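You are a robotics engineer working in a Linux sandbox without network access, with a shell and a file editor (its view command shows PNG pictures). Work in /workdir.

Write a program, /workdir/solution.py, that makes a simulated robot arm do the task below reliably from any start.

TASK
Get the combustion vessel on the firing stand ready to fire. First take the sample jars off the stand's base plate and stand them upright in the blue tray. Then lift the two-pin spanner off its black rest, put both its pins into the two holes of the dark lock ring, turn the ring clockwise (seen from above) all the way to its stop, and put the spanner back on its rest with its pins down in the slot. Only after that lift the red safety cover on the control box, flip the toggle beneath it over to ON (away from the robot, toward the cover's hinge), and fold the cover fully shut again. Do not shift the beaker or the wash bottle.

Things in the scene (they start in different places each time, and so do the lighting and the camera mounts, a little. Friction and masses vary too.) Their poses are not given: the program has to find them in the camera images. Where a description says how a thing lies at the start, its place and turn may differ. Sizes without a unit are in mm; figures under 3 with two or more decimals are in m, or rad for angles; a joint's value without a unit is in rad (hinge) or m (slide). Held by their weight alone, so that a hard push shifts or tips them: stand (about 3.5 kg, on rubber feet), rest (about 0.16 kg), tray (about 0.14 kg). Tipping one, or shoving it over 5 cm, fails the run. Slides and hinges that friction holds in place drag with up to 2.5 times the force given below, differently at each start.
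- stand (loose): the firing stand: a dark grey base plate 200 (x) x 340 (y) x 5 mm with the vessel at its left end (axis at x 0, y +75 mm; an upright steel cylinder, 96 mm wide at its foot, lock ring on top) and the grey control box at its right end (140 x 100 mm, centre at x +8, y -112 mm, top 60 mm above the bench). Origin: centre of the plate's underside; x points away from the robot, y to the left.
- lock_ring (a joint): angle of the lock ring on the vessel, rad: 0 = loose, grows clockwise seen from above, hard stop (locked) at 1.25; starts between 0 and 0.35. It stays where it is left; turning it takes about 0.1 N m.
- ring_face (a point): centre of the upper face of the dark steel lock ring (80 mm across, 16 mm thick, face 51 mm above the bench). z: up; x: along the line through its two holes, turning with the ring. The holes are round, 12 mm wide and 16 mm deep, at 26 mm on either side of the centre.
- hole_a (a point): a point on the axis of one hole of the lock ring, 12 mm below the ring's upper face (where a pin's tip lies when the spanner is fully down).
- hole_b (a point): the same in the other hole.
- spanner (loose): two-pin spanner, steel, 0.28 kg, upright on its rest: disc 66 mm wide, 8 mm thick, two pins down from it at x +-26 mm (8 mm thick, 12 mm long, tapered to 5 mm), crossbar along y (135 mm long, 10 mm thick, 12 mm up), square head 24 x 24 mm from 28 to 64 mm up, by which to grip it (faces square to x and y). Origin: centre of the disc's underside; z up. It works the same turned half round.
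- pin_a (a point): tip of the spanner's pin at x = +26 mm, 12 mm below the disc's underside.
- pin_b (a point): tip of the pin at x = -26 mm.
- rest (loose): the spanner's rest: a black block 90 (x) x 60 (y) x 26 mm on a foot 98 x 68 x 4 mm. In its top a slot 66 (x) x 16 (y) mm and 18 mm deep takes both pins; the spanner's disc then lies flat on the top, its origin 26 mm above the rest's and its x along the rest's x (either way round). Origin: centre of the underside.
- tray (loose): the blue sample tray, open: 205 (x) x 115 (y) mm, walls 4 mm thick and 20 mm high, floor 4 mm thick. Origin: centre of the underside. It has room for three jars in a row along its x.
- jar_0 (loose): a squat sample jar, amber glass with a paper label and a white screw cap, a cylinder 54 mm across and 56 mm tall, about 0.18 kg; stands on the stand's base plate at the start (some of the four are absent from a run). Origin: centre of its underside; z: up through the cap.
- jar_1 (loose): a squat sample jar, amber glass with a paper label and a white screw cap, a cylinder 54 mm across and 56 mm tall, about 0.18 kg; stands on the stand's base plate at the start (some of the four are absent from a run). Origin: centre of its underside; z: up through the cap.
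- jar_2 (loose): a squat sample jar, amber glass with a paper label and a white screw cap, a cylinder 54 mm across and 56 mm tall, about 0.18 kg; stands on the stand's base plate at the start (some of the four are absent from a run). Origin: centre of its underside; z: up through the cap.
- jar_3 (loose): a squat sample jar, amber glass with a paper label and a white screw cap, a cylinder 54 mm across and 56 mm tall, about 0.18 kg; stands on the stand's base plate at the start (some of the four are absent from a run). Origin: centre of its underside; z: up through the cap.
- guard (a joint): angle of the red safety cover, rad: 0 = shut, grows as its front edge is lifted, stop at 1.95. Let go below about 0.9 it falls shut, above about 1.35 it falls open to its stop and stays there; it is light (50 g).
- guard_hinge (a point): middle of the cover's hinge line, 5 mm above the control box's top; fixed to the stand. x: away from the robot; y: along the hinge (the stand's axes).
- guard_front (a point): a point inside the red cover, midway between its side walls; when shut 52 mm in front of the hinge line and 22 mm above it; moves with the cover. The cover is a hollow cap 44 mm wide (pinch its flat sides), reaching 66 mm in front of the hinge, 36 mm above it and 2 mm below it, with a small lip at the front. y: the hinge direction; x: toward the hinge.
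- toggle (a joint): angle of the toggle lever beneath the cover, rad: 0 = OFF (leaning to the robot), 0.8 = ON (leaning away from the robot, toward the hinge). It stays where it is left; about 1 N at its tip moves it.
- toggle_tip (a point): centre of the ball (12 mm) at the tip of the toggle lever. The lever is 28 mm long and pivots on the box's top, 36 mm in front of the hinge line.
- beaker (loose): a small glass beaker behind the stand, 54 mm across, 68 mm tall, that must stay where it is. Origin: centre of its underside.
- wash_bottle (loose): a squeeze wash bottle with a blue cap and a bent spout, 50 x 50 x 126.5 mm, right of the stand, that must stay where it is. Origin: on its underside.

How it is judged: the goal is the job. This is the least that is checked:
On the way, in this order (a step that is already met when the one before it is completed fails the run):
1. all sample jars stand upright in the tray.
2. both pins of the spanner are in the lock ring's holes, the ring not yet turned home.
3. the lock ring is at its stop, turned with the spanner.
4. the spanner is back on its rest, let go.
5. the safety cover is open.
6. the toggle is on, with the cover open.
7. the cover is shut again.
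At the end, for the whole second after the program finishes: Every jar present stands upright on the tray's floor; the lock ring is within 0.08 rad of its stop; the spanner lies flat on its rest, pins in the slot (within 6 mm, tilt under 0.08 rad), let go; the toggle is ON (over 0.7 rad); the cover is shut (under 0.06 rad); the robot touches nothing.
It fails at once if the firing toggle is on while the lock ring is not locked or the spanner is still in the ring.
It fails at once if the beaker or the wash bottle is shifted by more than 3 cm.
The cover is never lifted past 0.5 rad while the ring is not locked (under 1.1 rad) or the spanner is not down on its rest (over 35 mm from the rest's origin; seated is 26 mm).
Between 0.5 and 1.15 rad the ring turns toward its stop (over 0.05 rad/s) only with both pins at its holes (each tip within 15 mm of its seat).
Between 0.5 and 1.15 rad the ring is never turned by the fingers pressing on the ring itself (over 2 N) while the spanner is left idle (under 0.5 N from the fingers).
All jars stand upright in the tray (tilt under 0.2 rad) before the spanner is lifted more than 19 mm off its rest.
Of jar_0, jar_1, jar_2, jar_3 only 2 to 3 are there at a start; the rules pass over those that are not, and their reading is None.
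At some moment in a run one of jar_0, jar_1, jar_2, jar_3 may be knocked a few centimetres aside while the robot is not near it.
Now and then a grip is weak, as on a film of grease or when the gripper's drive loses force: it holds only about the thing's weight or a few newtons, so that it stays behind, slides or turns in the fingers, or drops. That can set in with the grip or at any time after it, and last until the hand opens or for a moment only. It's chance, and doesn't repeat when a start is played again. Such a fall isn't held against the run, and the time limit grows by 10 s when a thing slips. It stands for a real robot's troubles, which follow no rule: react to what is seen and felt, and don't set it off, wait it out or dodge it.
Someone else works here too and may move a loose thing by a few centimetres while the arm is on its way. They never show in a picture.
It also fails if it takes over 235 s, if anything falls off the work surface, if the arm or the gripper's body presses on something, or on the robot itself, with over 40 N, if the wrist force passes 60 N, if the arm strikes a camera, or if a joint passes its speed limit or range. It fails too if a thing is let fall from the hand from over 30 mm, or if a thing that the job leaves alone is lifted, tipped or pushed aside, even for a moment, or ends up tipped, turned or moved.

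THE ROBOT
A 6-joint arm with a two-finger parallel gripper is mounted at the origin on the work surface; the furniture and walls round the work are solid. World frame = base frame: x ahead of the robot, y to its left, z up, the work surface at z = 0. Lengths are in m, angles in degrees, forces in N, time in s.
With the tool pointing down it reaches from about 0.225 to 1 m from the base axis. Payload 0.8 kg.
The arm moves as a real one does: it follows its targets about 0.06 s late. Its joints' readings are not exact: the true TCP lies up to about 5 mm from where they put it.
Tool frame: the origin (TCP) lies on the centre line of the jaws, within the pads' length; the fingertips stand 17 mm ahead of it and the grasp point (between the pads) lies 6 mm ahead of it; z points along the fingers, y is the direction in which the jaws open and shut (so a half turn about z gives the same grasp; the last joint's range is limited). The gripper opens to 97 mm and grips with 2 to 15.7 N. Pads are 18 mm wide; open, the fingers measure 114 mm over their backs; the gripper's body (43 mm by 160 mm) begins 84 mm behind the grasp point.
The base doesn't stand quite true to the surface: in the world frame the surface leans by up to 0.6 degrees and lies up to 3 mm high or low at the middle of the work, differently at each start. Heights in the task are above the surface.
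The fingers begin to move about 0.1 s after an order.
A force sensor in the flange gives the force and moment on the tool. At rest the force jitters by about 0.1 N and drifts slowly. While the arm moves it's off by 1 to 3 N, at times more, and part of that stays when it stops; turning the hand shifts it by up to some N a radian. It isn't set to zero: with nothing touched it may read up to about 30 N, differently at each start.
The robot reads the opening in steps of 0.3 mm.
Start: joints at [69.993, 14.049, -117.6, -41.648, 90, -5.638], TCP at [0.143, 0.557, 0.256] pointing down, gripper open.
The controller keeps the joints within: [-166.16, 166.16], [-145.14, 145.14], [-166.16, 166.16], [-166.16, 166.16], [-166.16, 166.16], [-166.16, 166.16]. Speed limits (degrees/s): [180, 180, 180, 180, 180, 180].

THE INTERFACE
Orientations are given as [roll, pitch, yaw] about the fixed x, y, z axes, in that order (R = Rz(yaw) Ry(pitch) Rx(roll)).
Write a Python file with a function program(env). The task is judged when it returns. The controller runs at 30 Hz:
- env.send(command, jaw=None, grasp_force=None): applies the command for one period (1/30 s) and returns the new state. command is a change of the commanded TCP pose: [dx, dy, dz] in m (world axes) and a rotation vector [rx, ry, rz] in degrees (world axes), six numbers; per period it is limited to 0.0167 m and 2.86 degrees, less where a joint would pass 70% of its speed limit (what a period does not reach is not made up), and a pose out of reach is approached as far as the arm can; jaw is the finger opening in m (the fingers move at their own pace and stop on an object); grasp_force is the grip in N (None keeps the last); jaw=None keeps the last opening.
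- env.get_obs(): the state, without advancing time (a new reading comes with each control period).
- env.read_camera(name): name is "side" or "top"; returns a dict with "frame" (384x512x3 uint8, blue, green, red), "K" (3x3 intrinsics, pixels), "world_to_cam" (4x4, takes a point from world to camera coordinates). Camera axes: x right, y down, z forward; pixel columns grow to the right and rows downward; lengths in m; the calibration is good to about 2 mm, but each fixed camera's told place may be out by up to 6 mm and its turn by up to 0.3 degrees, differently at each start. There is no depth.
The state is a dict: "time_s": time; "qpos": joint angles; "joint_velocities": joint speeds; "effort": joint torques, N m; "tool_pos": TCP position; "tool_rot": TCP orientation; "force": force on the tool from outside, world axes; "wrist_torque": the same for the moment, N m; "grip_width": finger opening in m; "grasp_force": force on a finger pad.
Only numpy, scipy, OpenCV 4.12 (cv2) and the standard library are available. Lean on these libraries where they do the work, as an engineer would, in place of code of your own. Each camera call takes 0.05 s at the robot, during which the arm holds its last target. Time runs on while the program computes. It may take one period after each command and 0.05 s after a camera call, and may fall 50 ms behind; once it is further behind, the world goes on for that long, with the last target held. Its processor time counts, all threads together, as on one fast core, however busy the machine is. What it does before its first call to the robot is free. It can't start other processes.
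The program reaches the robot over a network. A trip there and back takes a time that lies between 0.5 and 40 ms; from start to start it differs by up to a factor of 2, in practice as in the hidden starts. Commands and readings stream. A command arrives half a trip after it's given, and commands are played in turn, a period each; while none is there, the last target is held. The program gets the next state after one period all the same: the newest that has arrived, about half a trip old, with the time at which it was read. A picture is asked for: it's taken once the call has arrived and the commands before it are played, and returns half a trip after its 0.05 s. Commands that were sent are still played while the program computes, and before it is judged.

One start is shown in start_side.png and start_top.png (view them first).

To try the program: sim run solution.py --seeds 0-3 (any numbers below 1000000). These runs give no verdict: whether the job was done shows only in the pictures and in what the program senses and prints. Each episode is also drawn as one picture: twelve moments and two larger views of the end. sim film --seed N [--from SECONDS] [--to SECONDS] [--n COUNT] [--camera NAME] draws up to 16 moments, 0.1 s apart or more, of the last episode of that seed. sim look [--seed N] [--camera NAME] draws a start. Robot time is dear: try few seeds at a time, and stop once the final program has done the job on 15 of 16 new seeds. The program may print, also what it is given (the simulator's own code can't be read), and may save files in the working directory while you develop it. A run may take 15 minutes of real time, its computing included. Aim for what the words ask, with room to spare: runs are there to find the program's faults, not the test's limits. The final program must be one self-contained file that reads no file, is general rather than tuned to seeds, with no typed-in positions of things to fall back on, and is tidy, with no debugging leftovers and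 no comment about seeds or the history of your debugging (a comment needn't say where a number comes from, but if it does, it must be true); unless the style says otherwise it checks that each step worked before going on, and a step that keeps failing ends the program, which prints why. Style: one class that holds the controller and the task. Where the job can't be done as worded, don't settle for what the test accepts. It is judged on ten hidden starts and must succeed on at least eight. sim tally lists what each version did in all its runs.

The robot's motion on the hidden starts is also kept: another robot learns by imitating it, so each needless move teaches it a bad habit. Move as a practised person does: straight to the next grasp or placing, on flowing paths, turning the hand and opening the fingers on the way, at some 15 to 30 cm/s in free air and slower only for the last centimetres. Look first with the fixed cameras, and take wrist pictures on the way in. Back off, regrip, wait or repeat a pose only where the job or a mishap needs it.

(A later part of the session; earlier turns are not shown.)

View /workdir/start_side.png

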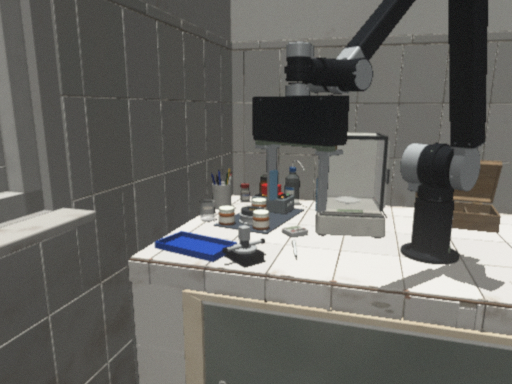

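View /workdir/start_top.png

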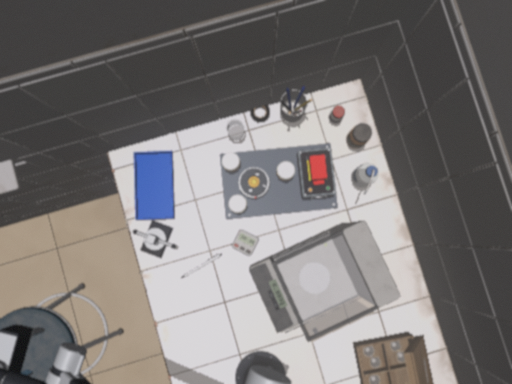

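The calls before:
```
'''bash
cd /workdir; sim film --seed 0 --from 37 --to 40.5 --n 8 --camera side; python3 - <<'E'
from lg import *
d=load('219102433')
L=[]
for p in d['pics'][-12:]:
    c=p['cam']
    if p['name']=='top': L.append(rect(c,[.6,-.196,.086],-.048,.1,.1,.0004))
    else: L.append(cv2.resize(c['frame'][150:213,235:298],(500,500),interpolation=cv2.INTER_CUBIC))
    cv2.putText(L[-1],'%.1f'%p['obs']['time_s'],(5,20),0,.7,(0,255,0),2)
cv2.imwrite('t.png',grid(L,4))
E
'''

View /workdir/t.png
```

```text
picture: /workdir/pics/part_0_0.png
```

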